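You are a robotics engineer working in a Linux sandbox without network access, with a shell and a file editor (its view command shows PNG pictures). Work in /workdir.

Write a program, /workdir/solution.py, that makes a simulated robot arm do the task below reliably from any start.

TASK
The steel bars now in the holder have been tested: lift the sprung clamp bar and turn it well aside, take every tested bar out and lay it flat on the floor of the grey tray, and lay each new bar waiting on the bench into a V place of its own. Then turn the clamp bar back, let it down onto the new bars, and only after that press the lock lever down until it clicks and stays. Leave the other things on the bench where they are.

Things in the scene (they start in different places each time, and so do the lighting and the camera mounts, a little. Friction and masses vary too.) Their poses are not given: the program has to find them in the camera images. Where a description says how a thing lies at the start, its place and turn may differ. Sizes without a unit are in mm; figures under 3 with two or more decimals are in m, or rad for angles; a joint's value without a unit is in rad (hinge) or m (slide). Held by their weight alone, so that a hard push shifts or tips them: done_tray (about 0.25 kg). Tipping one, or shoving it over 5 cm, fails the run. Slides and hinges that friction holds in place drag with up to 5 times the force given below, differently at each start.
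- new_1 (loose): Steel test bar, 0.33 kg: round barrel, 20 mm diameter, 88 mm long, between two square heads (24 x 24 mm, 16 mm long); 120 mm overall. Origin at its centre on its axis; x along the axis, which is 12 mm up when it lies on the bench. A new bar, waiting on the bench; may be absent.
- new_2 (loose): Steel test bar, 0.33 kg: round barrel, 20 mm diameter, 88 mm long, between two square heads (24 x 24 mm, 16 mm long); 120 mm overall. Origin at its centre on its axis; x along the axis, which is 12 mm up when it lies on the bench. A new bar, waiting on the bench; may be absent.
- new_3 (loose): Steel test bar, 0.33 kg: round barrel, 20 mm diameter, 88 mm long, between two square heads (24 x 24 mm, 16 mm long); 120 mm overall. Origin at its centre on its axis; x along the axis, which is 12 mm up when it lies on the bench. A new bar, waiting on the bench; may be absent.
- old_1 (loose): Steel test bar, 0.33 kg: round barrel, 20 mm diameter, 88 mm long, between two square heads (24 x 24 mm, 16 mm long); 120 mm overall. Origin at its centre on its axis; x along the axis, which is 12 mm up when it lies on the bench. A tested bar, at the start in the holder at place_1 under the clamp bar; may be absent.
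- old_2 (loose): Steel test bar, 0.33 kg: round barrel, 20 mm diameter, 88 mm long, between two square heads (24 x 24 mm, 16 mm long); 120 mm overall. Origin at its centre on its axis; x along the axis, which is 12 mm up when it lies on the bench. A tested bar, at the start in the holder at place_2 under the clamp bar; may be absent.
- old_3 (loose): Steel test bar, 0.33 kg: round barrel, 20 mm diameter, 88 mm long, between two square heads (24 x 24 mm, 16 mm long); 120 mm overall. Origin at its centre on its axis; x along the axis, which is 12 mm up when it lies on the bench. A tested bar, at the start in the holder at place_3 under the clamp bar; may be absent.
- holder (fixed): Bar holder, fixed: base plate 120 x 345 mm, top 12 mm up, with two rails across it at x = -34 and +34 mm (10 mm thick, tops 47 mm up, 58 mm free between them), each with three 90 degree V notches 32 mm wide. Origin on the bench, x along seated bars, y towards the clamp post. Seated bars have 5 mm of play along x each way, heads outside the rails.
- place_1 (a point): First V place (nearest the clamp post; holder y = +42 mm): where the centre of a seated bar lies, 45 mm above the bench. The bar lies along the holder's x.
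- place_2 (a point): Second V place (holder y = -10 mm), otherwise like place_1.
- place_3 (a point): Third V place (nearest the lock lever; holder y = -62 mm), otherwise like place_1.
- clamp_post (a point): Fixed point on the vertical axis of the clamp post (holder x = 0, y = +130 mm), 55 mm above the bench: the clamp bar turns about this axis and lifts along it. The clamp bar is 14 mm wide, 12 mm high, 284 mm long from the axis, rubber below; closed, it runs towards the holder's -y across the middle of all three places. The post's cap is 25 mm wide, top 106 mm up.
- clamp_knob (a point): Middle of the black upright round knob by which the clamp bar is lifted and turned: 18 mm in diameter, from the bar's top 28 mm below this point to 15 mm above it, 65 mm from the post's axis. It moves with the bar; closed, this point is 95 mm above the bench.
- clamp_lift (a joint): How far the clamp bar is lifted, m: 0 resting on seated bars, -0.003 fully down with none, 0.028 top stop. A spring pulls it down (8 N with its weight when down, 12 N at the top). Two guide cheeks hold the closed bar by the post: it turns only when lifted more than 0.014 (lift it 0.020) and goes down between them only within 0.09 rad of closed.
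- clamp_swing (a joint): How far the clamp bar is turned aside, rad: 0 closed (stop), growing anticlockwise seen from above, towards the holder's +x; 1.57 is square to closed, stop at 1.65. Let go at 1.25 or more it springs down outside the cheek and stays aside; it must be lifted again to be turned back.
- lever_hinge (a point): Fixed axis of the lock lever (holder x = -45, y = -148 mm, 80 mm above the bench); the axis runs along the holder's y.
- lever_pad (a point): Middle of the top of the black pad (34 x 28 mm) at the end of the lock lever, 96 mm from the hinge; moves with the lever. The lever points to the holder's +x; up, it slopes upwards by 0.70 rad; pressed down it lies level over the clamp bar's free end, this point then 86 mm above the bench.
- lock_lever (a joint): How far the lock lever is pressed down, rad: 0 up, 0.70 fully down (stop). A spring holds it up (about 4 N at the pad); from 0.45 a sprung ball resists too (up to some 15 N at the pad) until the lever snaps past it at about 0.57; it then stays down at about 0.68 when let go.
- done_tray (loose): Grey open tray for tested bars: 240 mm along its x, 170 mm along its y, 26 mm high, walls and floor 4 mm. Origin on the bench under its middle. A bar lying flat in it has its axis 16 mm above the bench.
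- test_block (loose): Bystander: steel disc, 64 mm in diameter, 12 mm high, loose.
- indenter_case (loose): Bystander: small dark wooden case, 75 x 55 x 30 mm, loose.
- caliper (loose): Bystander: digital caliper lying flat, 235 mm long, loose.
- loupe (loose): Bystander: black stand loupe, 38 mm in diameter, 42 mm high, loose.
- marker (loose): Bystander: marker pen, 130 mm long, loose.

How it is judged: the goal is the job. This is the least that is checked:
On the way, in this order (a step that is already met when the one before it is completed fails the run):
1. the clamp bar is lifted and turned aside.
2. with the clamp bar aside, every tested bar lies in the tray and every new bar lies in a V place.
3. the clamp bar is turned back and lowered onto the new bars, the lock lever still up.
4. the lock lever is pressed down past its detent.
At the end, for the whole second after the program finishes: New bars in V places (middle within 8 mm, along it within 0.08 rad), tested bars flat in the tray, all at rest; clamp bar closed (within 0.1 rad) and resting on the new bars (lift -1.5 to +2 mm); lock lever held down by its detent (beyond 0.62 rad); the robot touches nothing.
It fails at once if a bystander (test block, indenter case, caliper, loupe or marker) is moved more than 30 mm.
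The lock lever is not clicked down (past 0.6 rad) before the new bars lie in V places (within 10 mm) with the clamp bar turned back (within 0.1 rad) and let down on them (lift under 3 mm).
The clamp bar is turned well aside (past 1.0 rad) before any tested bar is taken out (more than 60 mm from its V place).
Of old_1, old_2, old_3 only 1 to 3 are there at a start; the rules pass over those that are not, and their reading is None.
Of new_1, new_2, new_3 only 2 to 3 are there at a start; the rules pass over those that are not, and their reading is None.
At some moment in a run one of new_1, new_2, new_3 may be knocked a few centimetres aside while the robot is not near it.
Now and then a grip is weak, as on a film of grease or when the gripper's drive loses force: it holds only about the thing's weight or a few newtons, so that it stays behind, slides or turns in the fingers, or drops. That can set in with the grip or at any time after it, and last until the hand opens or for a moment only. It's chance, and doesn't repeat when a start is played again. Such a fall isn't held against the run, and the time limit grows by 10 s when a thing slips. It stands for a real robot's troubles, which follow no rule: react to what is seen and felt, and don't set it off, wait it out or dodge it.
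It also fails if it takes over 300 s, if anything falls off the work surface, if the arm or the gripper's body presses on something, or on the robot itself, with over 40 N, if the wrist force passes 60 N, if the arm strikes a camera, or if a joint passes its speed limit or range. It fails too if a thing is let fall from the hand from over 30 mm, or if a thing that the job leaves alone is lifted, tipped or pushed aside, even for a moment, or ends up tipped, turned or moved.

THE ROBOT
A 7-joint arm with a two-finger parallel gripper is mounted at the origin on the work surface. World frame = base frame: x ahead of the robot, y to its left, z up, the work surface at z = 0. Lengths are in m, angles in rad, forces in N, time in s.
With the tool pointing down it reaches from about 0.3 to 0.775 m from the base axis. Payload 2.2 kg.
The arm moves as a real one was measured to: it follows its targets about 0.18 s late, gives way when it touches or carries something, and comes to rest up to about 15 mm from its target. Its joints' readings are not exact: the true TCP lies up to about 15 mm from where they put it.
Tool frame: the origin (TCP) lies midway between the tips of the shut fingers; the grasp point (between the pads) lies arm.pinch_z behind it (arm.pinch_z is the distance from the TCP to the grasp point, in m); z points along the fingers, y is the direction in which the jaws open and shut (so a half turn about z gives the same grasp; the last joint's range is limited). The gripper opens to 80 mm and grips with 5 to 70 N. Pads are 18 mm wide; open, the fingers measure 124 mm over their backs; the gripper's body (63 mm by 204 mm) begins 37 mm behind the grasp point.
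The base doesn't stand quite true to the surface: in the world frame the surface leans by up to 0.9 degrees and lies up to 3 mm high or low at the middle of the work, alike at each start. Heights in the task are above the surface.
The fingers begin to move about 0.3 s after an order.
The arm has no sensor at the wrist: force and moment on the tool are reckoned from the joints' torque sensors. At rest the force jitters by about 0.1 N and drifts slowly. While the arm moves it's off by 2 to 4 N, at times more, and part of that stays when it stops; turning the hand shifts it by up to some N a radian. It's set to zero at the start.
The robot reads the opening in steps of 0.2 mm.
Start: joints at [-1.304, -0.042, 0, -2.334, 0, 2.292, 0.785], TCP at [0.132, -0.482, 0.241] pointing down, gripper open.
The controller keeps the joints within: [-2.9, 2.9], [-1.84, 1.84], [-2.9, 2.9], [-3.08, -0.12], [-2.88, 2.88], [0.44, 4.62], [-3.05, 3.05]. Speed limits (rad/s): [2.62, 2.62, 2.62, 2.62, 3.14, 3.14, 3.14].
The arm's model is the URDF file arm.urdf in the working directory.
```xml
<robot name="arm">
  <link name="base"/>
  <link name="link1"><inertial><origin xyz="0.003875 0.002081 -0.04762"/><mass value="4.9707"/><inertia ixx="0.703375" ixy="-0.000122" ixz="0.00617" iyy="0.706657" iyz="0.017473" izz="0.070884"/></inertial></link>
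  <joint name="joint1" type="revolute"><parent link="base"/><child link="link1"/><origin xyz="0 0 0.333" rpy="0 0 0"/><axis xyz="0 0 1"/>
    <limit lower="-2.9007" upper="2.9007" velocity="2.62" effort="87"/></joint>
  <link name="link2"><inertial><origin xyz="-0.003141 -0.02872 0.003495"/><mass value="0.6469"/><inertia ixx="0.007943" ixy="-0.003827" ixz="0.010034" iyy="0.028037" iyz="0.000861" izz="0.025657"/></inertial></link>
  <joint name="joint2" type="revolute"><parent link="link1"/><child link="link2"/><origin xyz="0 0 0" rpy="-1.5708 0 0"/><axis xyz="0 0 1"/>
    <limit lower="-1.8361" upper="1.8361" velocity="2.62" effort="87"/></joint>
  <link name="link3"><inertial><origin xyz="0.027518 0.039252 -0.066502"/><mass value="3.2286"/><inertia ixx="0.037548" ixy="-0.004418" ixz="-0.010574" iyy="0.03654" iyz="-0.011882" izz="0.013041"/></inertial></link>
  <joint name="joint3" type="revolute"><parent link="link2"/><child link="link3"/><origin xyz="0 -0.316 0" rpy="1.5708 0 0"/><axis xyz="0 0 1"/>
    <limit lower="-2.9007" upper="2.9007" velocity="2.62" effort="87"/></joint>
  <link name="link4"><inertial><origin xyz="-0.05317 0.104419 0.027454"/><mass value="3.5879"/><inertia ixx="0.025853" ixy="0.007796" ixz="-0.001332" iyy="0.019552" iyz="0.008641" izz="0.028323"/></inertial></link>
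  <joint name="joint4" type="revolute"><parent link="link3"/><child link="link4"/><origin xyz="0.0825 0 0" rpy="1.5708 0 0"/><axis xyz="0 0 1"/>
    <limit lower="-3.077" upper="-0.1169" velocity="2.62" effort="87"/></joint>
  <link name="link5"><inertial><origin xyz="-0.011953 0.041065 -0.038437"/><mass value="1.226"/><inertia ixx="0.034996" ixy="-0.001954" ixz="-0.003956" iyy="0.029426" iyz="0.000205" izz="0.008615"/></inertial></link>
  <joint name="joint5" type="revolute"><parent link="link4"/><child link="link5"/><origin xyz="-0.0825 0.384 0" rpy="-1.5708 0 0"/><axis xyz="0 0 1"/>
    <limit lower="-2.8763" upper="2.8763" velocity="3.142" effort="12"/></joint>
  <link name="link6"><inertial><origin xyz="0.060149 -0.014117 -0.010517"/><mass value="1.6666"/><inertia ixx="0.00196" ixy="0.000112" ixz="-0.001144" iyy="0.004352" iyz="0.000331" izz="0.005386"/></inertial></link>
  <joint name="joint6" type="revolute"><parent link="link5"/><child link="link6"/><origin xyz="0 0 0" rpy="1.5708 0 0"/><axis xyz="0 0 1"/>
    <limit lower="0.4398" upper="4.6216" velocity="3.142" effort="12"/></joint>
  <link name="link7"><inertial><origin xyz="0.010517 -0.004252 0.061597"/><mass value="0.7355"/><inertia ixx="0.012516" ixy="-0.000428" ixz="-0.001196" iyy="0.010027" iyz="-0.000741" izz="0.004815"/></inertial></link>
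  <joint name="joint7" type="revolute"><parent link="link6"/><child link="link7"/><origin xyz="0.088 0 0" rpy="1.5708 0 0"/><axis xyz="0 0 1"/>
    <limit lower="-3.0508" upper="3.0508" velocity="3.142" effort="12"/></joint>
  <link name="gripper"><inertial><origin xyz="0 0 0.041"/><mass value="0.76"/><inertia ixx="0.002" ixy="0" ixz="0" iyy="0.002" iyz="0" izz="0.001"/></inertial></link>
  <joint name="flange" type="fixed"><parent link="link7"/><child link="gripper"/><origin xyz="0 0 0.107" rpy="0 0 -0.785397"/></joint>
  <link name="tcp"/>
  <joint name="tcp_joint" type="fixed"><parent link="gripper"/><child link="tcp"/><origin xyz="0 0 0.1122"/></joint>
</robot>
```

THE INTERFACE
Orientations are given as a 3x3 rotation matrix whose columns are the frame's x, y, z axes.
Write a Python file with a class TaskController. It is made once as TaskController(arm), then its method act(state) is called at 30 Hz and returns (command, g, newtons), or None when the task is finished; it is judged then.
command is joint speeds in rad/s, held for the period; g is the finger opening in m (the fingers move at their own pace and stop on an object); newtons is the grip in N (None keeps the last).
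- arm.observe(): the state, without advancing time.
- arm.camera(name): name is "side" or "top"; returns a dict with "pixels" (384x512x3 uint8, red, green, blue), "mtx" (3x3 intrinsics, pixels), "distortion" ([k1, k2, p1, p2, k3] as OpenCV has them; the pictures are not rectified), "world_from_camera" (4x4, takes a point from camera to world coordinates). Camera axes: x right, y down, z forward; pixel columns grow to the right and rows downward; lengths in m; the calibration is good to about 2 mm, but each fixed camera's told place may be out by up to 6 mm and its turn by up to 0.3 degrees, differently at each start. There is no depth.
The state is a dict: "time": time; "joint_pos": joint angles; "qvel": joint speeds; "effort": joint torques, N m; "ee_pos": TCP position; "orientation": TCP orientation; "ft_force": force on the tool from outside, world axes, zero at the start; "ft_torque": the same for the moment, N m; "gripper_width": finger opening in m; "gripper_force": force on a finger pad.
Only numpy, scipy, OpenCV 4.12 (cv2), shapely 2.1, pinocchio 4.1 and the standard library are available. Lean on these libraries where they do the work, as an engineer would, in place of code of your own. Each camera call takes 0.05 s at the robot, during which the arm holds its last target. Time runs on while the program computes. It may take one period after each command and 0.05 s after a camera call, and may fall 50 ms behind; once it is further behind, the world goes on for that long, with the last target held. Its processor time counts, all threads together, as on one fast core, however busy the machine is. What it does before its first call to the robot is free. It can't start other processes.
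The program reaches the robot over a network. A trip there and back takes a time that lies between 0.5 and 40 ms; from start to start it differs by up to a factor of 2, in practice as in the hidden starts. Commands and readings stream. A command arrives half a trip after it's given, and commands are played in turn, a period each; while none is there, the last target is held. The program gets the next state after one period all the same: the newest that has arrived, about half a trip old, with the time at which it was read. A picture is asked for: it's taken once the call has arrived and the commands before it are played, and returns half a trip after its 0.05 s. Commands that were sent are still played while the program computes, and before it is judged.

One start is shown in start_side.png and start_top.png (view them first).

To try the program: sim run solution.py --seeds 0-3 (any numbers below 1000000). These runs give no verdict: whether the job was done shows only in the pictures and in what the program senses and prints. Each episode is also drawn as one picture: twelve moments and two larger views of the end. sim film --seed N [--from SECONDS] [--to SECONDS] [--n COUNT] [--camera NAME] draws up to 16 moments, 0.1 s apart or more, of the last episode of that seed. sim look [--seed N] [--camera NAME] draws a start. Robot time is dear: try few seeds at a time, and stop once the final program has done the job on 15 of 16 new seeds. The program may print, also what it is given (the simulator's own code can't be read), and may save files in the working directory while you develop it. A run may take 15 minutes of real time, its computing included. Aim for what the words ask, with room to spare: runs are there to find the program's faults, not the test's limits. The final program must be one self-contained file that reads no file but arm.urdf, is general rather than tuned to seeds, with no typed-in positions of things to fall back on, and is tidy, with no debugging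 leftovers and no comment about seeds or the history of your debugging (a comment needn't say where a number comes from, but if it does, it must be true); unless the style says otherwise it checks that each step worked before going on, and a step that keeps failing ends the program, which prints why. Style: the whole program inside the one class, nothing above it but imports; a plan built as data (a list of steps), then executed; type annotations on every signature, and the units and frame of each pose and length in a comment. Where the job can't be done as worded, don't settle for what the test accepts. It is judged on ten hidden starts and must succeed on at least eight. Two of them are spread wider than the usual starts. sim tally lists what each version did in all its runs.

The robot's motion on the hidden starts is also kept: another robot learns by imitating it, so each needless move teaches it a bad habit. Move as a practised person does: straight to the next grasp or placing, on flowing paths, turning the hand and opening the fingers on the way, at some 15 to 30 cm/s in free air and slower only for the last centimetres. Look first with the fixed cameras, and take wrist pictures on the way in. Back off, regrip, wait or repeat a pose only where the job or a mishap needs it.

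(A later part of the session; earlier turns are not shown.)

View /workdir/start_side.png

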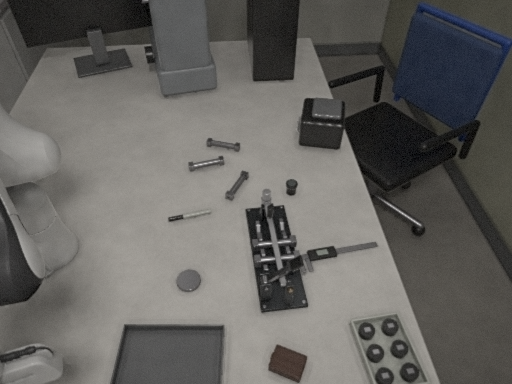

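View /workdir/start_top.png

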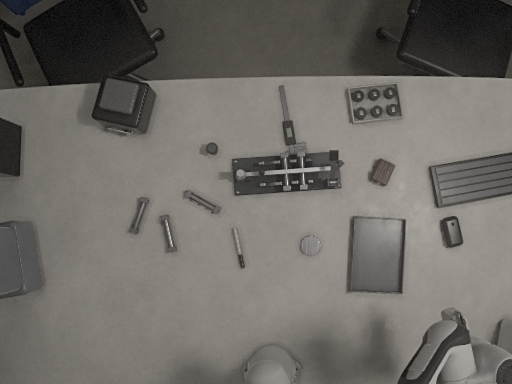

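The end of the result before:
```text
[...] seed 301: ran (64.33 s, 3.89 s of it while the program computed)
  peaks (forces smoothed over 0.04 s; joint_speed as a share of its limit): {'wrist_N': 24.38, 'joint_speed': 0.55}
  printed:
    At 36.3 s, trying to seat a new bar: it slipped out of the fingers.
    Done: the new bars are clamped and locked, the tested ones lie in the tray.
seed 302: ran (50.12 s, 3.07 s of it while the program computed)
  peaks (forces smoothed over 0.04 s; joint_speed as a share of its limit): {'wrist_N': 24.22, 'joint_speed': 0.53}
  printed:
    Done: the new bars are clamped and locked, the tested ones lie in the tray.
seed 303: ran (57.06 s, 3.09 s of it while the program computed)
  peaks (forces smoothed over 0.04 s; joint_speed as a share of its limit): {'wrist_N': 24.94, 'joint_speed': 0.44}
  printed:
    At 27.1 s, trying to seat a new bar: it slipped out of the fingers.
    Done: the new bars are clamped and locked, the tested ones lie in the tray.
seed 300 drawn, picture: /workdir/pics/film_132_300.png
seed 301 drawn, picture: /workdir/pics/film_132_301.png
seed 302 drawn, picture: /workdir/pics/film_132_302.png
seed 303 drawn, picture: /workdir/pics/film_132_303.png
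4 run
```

```bash
cd /workdir && cat > ends.py <<'E'
import cv2,sys,glob,os,numpy as np
I=[]
for s in sys.argv[1:]:
    f=max(glob.glob(f'pics/film_*_{s}.png'),key=os.path.getmtime); im=cv2.imread(f)
    t=cv2.resize(im[675+80:675+380,130:560],None,fx=1.25,fy=1.25,interpolation=cv2.INTER_CUBIC); sd=cv2.resize(im[675+180:1125,600+150:600+480],None,fx=375/270,fy=375/270,interpolation=cv2.INTER_CUBIC)
    r=np.hstack([t,sd[:375]]); cv2.putText(r,s,(4,20),0,.7,(0,0,255),2); I.append(r)
I+=[I[0]*0]*(len(I)%2)
cv2.imwrite('z.png',np.vstack([np.hstack(I[i:i+2]) for i in range(0,len(I),2)]))
E
sim run solution.py --seeds 304-307 | grep -v drawn | cut -c1-170; python ends.py 300 301 302 303 304 305 306 307
```

View /workdir/z.png

```text
seed 304: ran (48.69 s, 3.72 s of it while the program computed)
  peaks (forces smoothed over 0.04 s; joint_speed as a share of its limit): {'wrist_N': 25.41, 'joint_speed': 0.43}
  printed:
    Done: the new bars are clamped and locked, the tested ones lie in the tray.
seed 305: ran (70.57 s, 6.59 s of it while the program computed)
  peaks (forces smoothed over 0.04 s; joint_speed as a share of its limit): {'wrist_N': 24.34, 'joint_speed': 0.44}
  printed:
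    At 12.4 s, trying to lay a tested bar in the tray: it slipped out of the fingers.
    Done: the new bars are clamped and locked, the tested ones lie in the tray.
seed 306: ran (41.42 s, 2.43 s of it while the program computed)
  peaks (forces smoothed over 0.04 s; joint_speed as a share of its limit): {'wrist_N': 24.88, 'joint_speed': 0.42}
  printed:
    Done: the new bars are clamped and locked, the tested ones lie in the tray.
seed 307: ran (40.95 s, 2.84 s of it while the program computed)
  peaks (forces smoothed over 0.04 s; joint_speed as a share of its limit): {'wrist_N': 23.68, 'joint_speed': 0.41}
  printed:
    Done: the new bars are clamped and locked, the tested ones lie in the tray.
4 run
```

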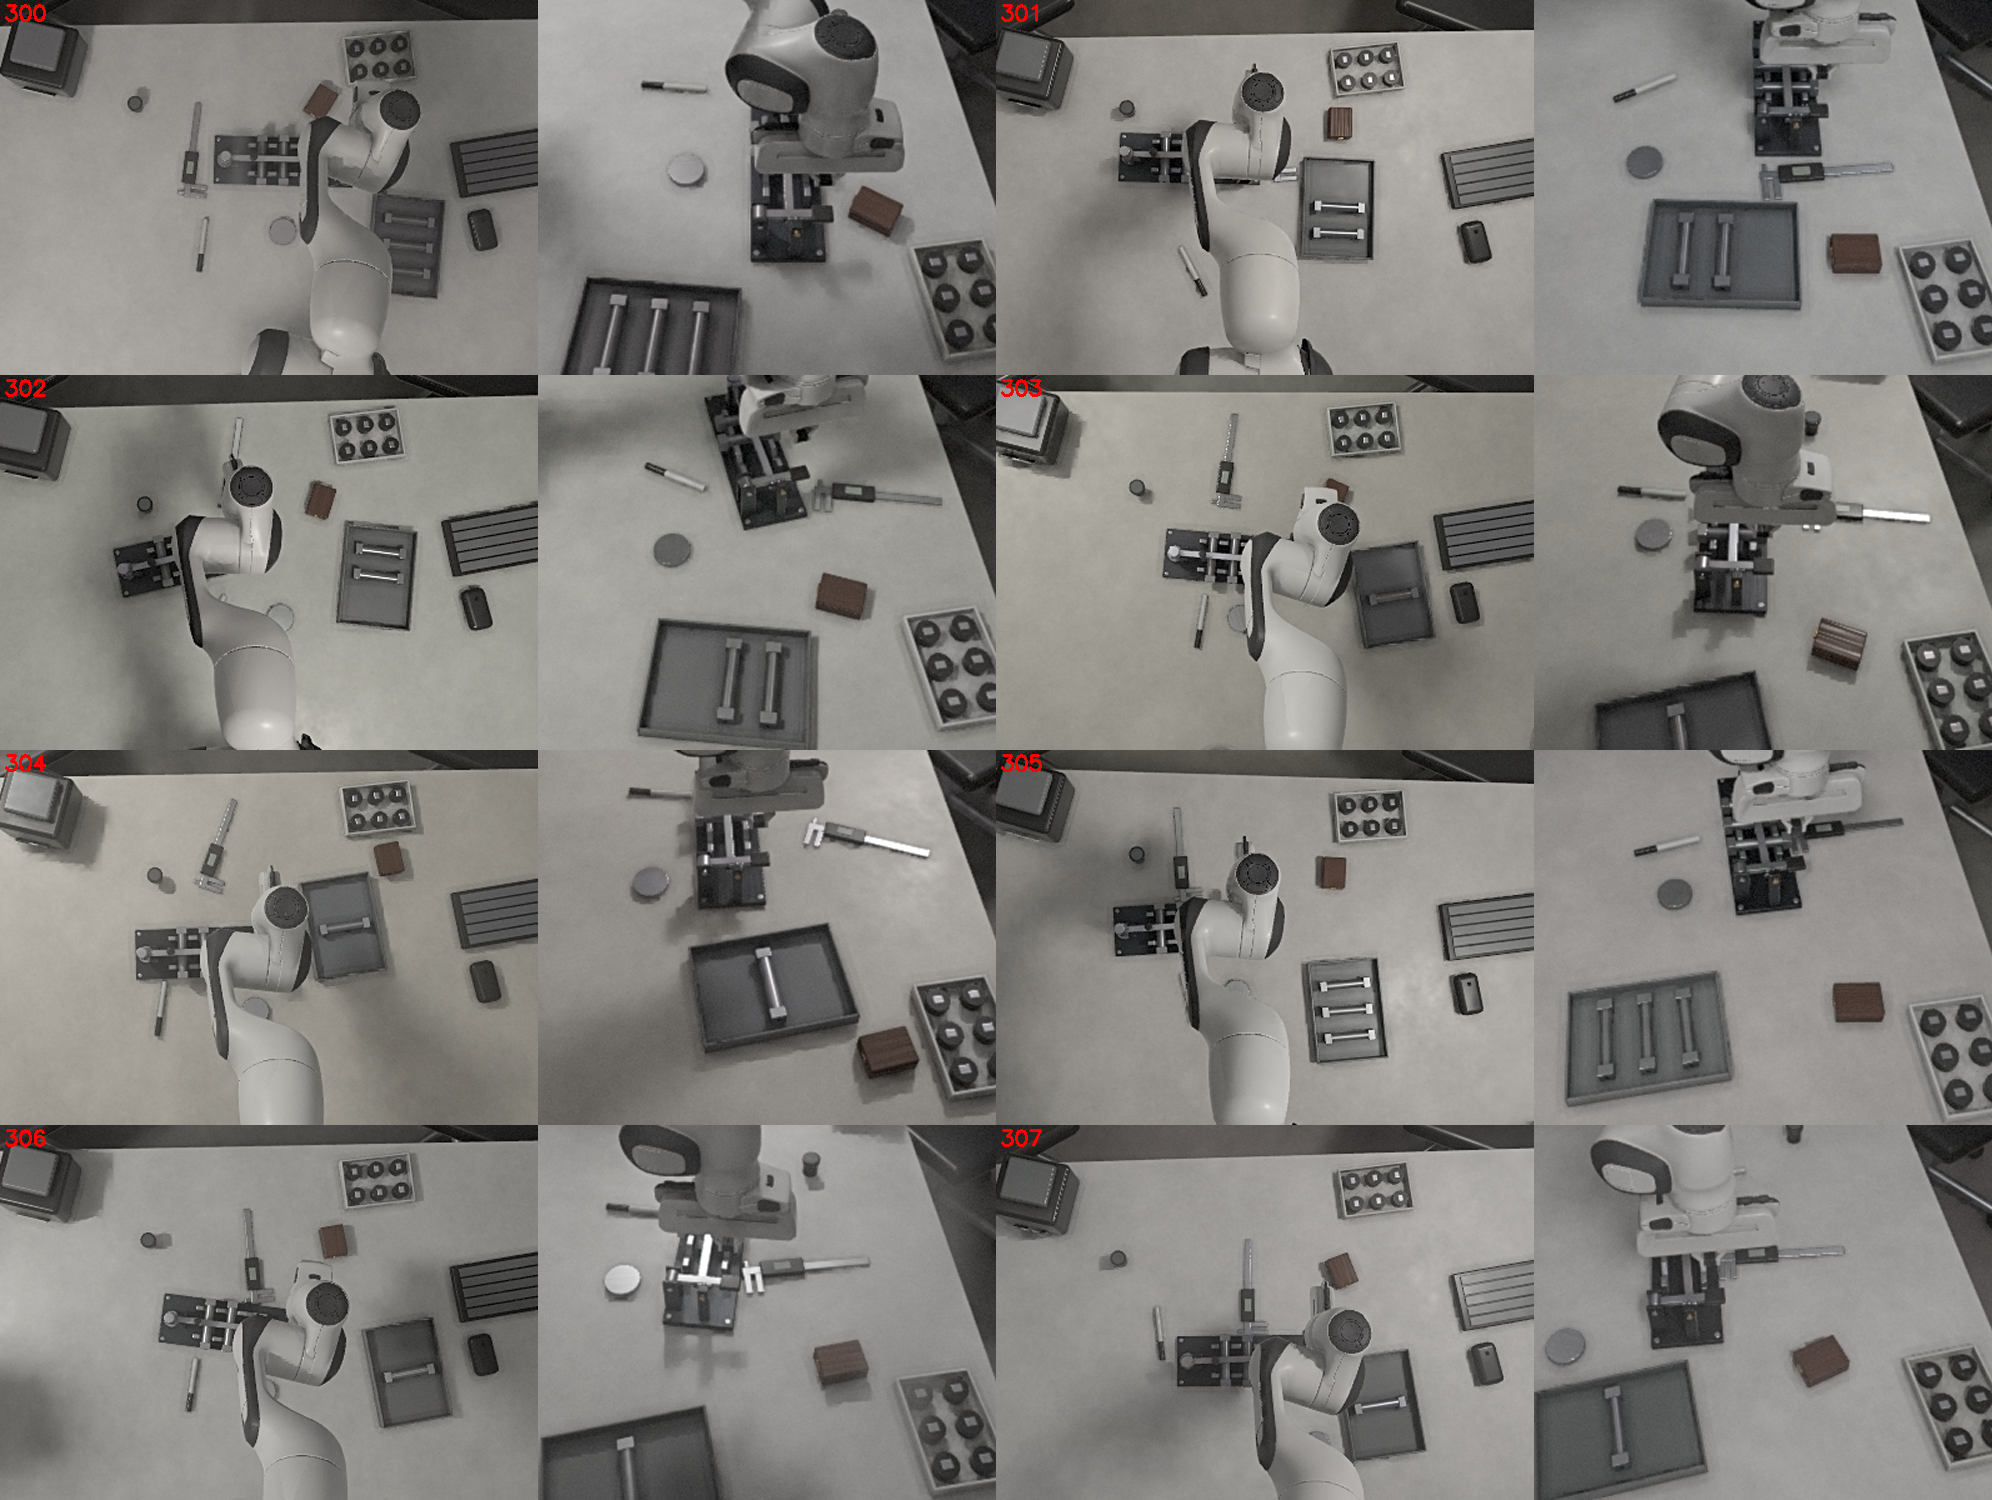

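```bash
cd /workdir && sim run solution.py --seeds 308-311 | grep -v drawn | cut -c1-170; sim run solution.py --seeds 312-315 | grep -v drawn | cut -c1-170; python ends.py 308 309 310 311 312 313 314 315; sim tally | tail -4
```

View /workdir/z.png

```text
seed 308: ran (64.41 s, 3.86 s of it while the program computed)
  peaks (forces smoothed over 0.04 s; joint_speed as a share of its limit): {'wrist_N': 23.97, 'joint_speed': 0.43}
  printed:
    Done: the new bars are clamped and locked, the tested ones lie in the tray.
seed 309: ran (50.51 s, 3.37 s of it while the program computed)
  peaks (forces smoothed over 0.04 s; joint_speed as a share of its limit): {'wrist_N': 24.09, 'joint_speed': 0.46}
  printed:
    Done: the new bars are clamped and locked, the tested ones lie in the tray.
seed 310: ran (56.49 s, 4.15 s of it while the program computed)
  peaks (forces smoothed over 0.04 s; joint_speed as a share of its limit): {'wrist_N': 23.82, 'joint_speed': 0.45}
  printed:
    Done: the new bars are clamped and locked, the tested ones lie in the tray.
seed 311: ran (66.14 s, 4.72 s of it while the program computed)
  peaks (forces smoothed over 0.04 s; joint_speed as a share of its limit): {'wrist_N': 24.5, 'joint_speed': 0.48}
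  printed:
    Done: the new bars are clamped and locked, the tested ones lie in the tray.
4 run
seed 312: ran (63.36 s, 3.73 s of it while the program computed)
  peaks (forces smoothed over 0.04 s; joint_speed as a share of its limit): {'wrist_N': 23.96, 'joint_speed': 0.69}
  printed:
    Done: the new bars are clamped and locked, the tested ones lie in the tray.
seed 313: ran (50.38 s, 3.35 s of it while the program computed)
  peaks (forces smoothed over 0.04 s; joint_speed as a share of its limit): {'wrist_N': 24.4, 'joint_speed': 0.51}
  printed:
    Done: the new bars are clamped and locked, the tested ones lie in the tray.
seed 314: ran (39.93 s, 2.22 s of it while the program computed)
  peaks (forces smoothed over 0.04 s; joint_speed as a share of its limit): {'wrist_N': 25.49, 'joint_speed': 0.43}
  printed:
    Done: the new bars are clamped and locked, the tested ones lie in the tray.
seed 315: ran (49.12 s, 3.16 s of it while the program computed)
  peaks (forces smoothed over 0.04 s; joint_speed as a share of its limit): {'wrist_N': 25.06, 'joint_speed': 0.58}
  printed:
    Done: the new bars are clamped and locked, the tested ones lie in the tray.
4 run
version 15, dev.py: 4 runs, on seeds 20-23; peak wrist force 25 N, highest fall 0 mm, largest shift of a thing to be left alone 0 mm
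version 16, grab.py: 64 runs, on seeds 100-163; peak wrist force 0 N, highest fall 0 mm, largest shift of a thing to be left alone 0 mm
version 17, dev.py: 4 runs, on seeds 23,107,129,154; peak wrist force 25 N, highest fall 0 mm, largest shift of a thing to be left alone 0 mm
version 18, solution.py as it stands: 16 runs, on seeds 300-315; peak wrist force 26 N, highest fall 0 mm, largest shift of a thing to be left alone 0 mm
```

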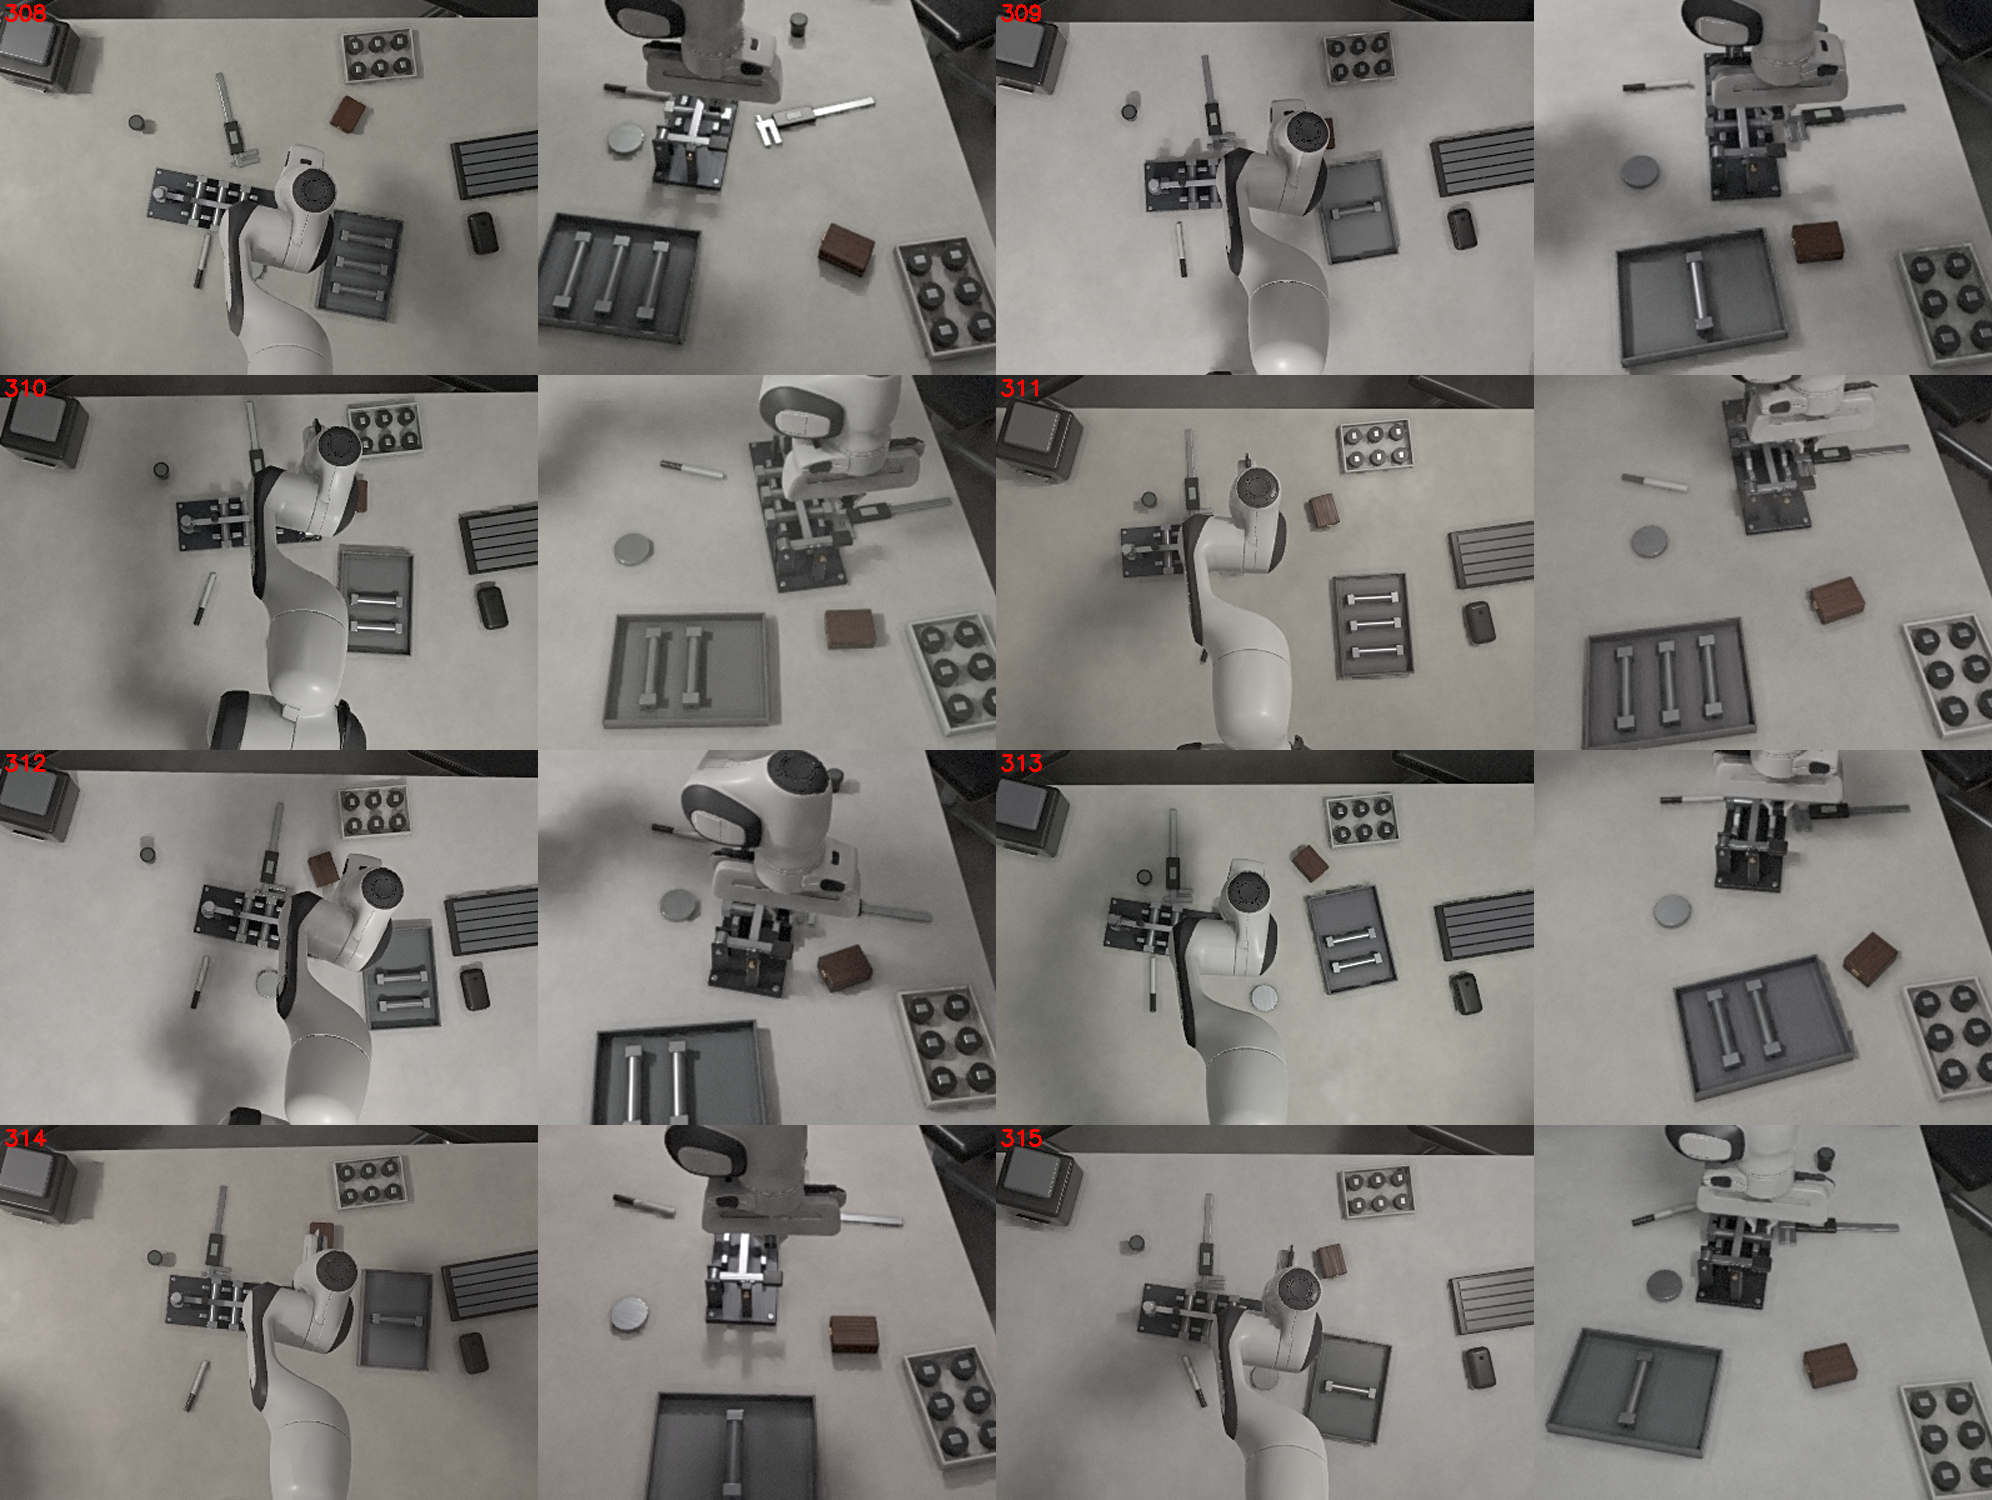

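```bash
cd /workdir && python - <<'E'
import cv2,glob,os,numpy as np
I=[]
for s in range(300,316):
    im=cv2.imread(max(glob.glob(f'pics/film_*_{s}.png'),key=os.path.getmtime))
    r=cv2.resize(im[60:195,80:215],None,fx=3.4,fy=3.4,interpolation=cv2.INTER_CUBIC); cv2.putText(r,str(s),(4,20),0,.7,(0,0,255),2); I.append(r)
cv2.imwrite('z.png',np.vstack([np.hstack(I[i:i+4]) for i in range(0,16,4)]))
E
sim tally | sed -n '6,20p' | cut -c1-170; grep -n "open(\|arm.urdf" solution.py; wc -l solution.py
```

View /workdir/z.png

```text
version 11, dev.py: 1 runs, on seeds 12; peak wrist force 15 N, highest fall 38 mm, largest shift of a thing to be left alone 0 mm
version 12, dev.py: 1 runs, on seeds 12; peak wrist force 25 N, highest fall 25 mm, largest shift of a thing to be left alone 0 mm
version 13, dev.py: 2 runs, on seeds 12-13; peak wrist force 27 N, highest fall 5 mm, largest shift of a thing to be left alone 0 mm
version 14, dev.py: 1 runs, on seeds 13; peak wrist force 24 N, highest fall 0 mm, largest shift of a thing to be left alone 0 mm
version 15, dev.py: 4 runs, on seeds 20-23; peak wrist force 25 N, highest fall 0 mm, largest shift of a thing to be left alone 0 mm
version 16, grab.py: 64 runs, on seeds 100-163; peak wrist force 0 N, highest fall 0 mm, largest shift of a thing to be left alone 0 mm
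version 17, dev.py: 4 runs, on seeds 23,107,129,154; peak wrist force 25 N, highest fall 0 mm, largest shift of a thing to be left alone 0 mm
version 18, solution.py as it stands: 16 runs, on seeds 300-315; peak wrist force 26 N, highest fall 0 mm, largest shift of a thing to be left alone 0 mm
120:        self.model = pin.buildModelFromUrdf("arm.urdf")
1370:        def is_open(pose: np.ndarray) -> bool:
1376:        if is_open(self.goal):
1382:            if is_open(path[-1]) and all(self.clearance(pose, boxes, points) > 0.002 for pose in path[1:]):
1680 solution.py
```

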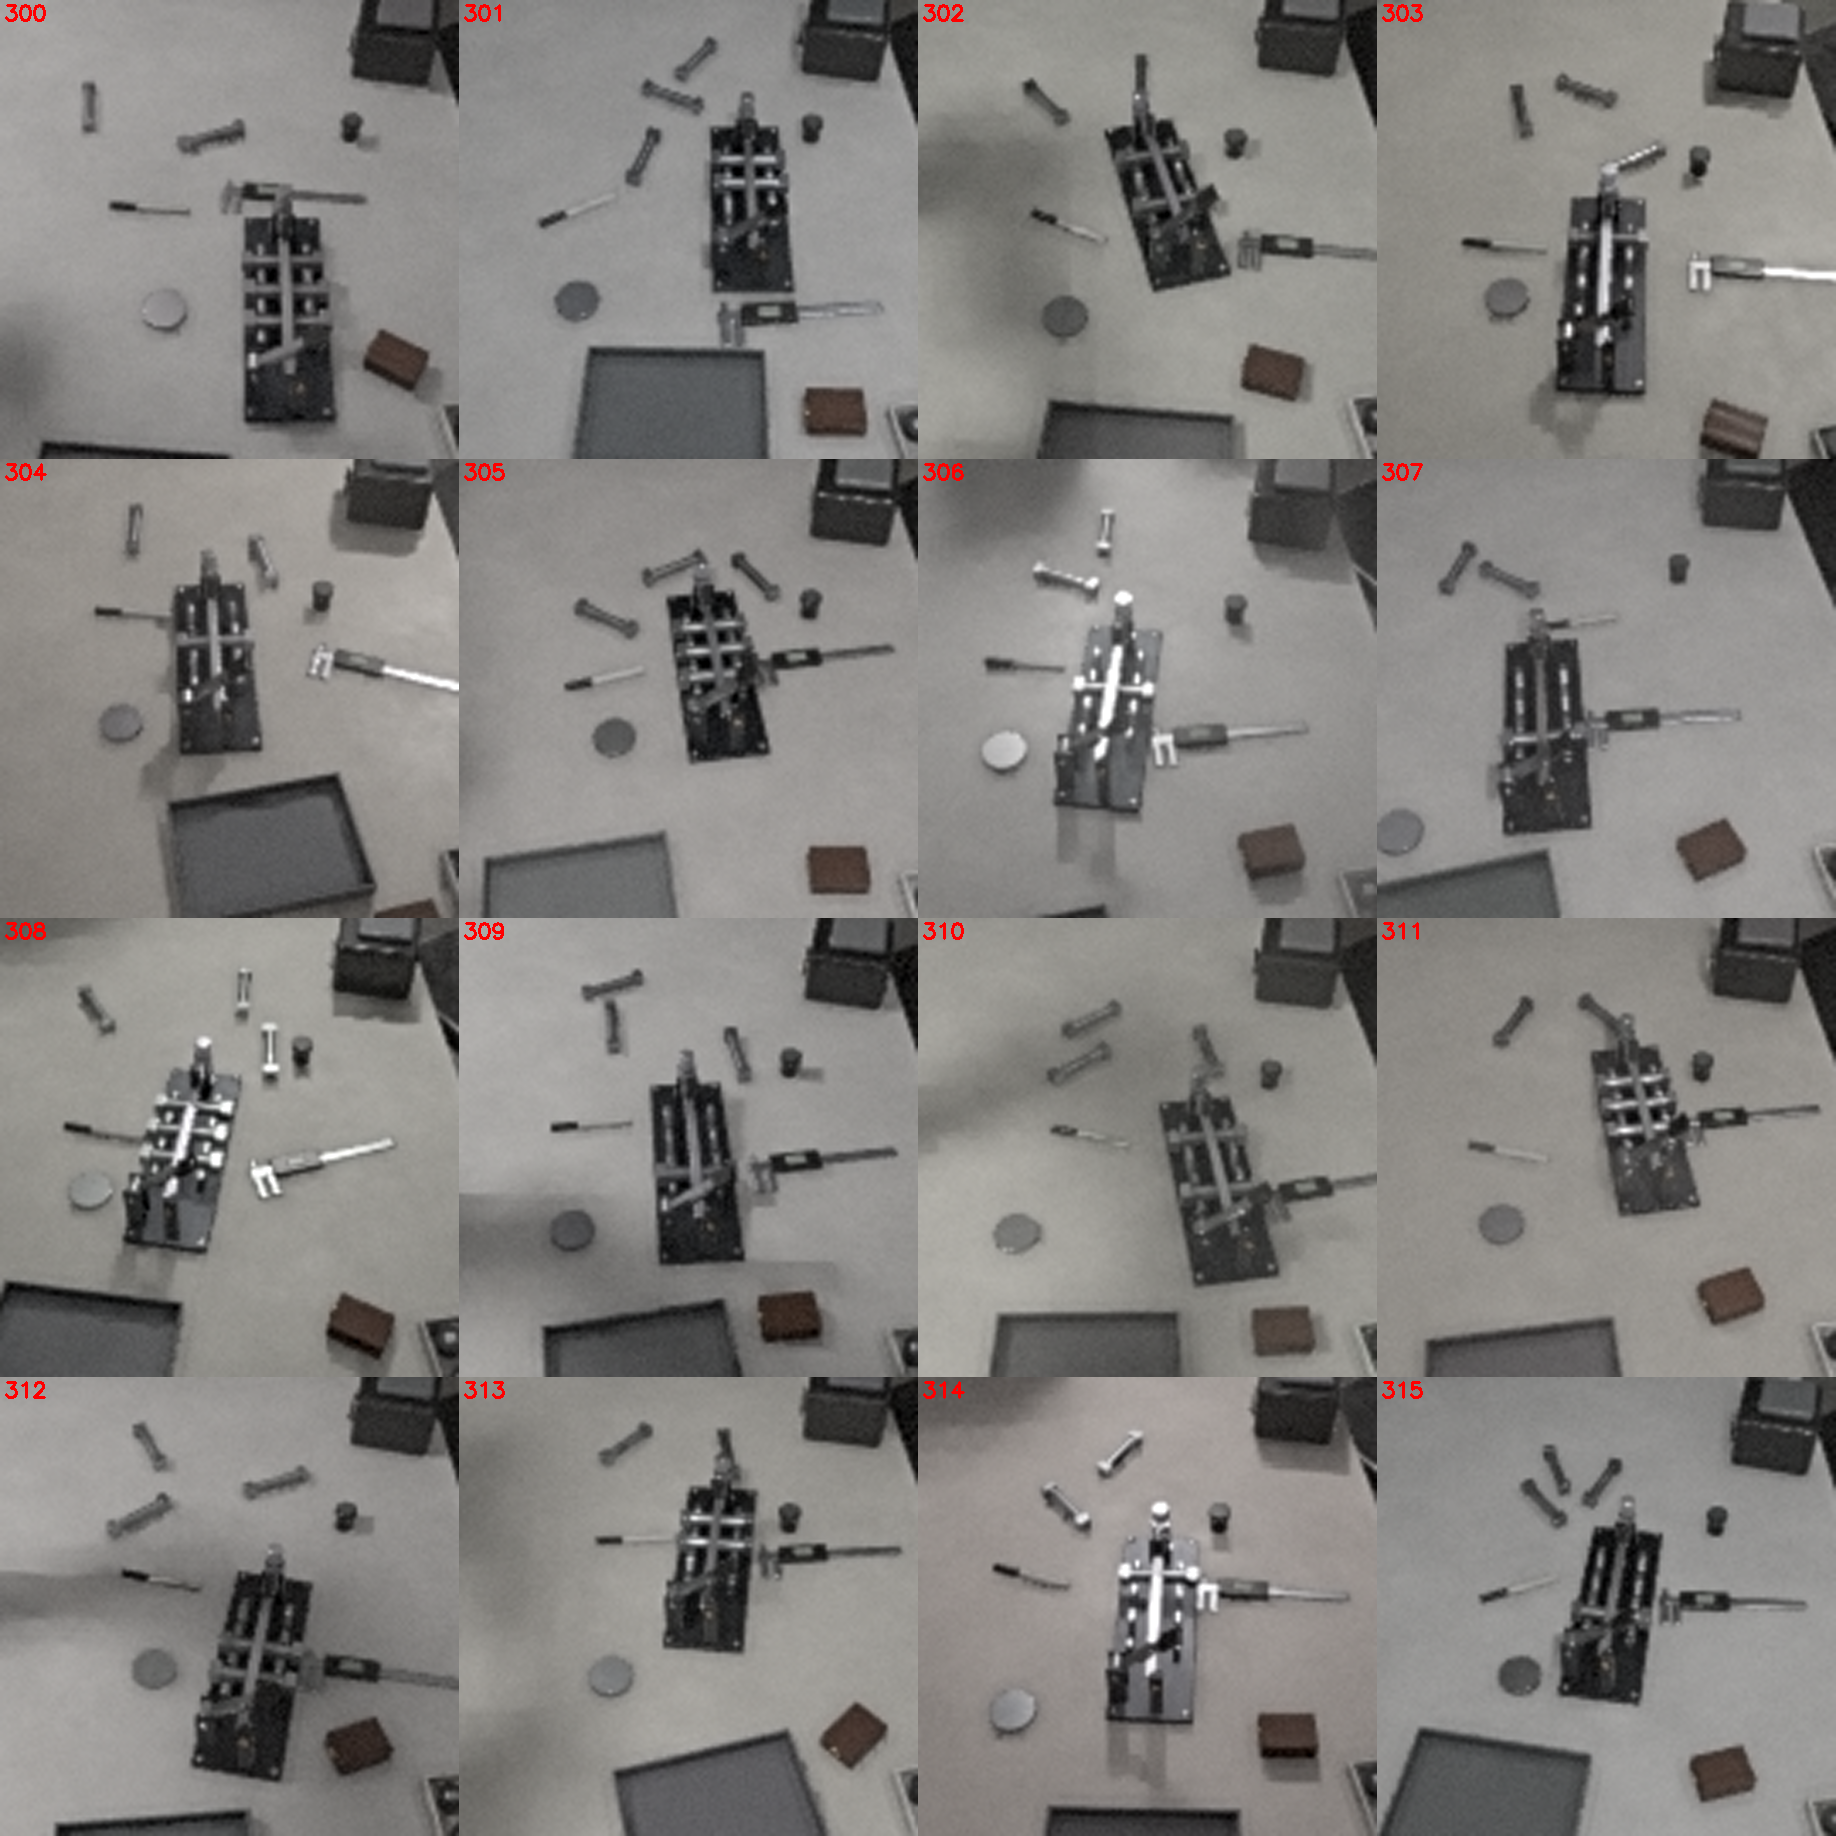

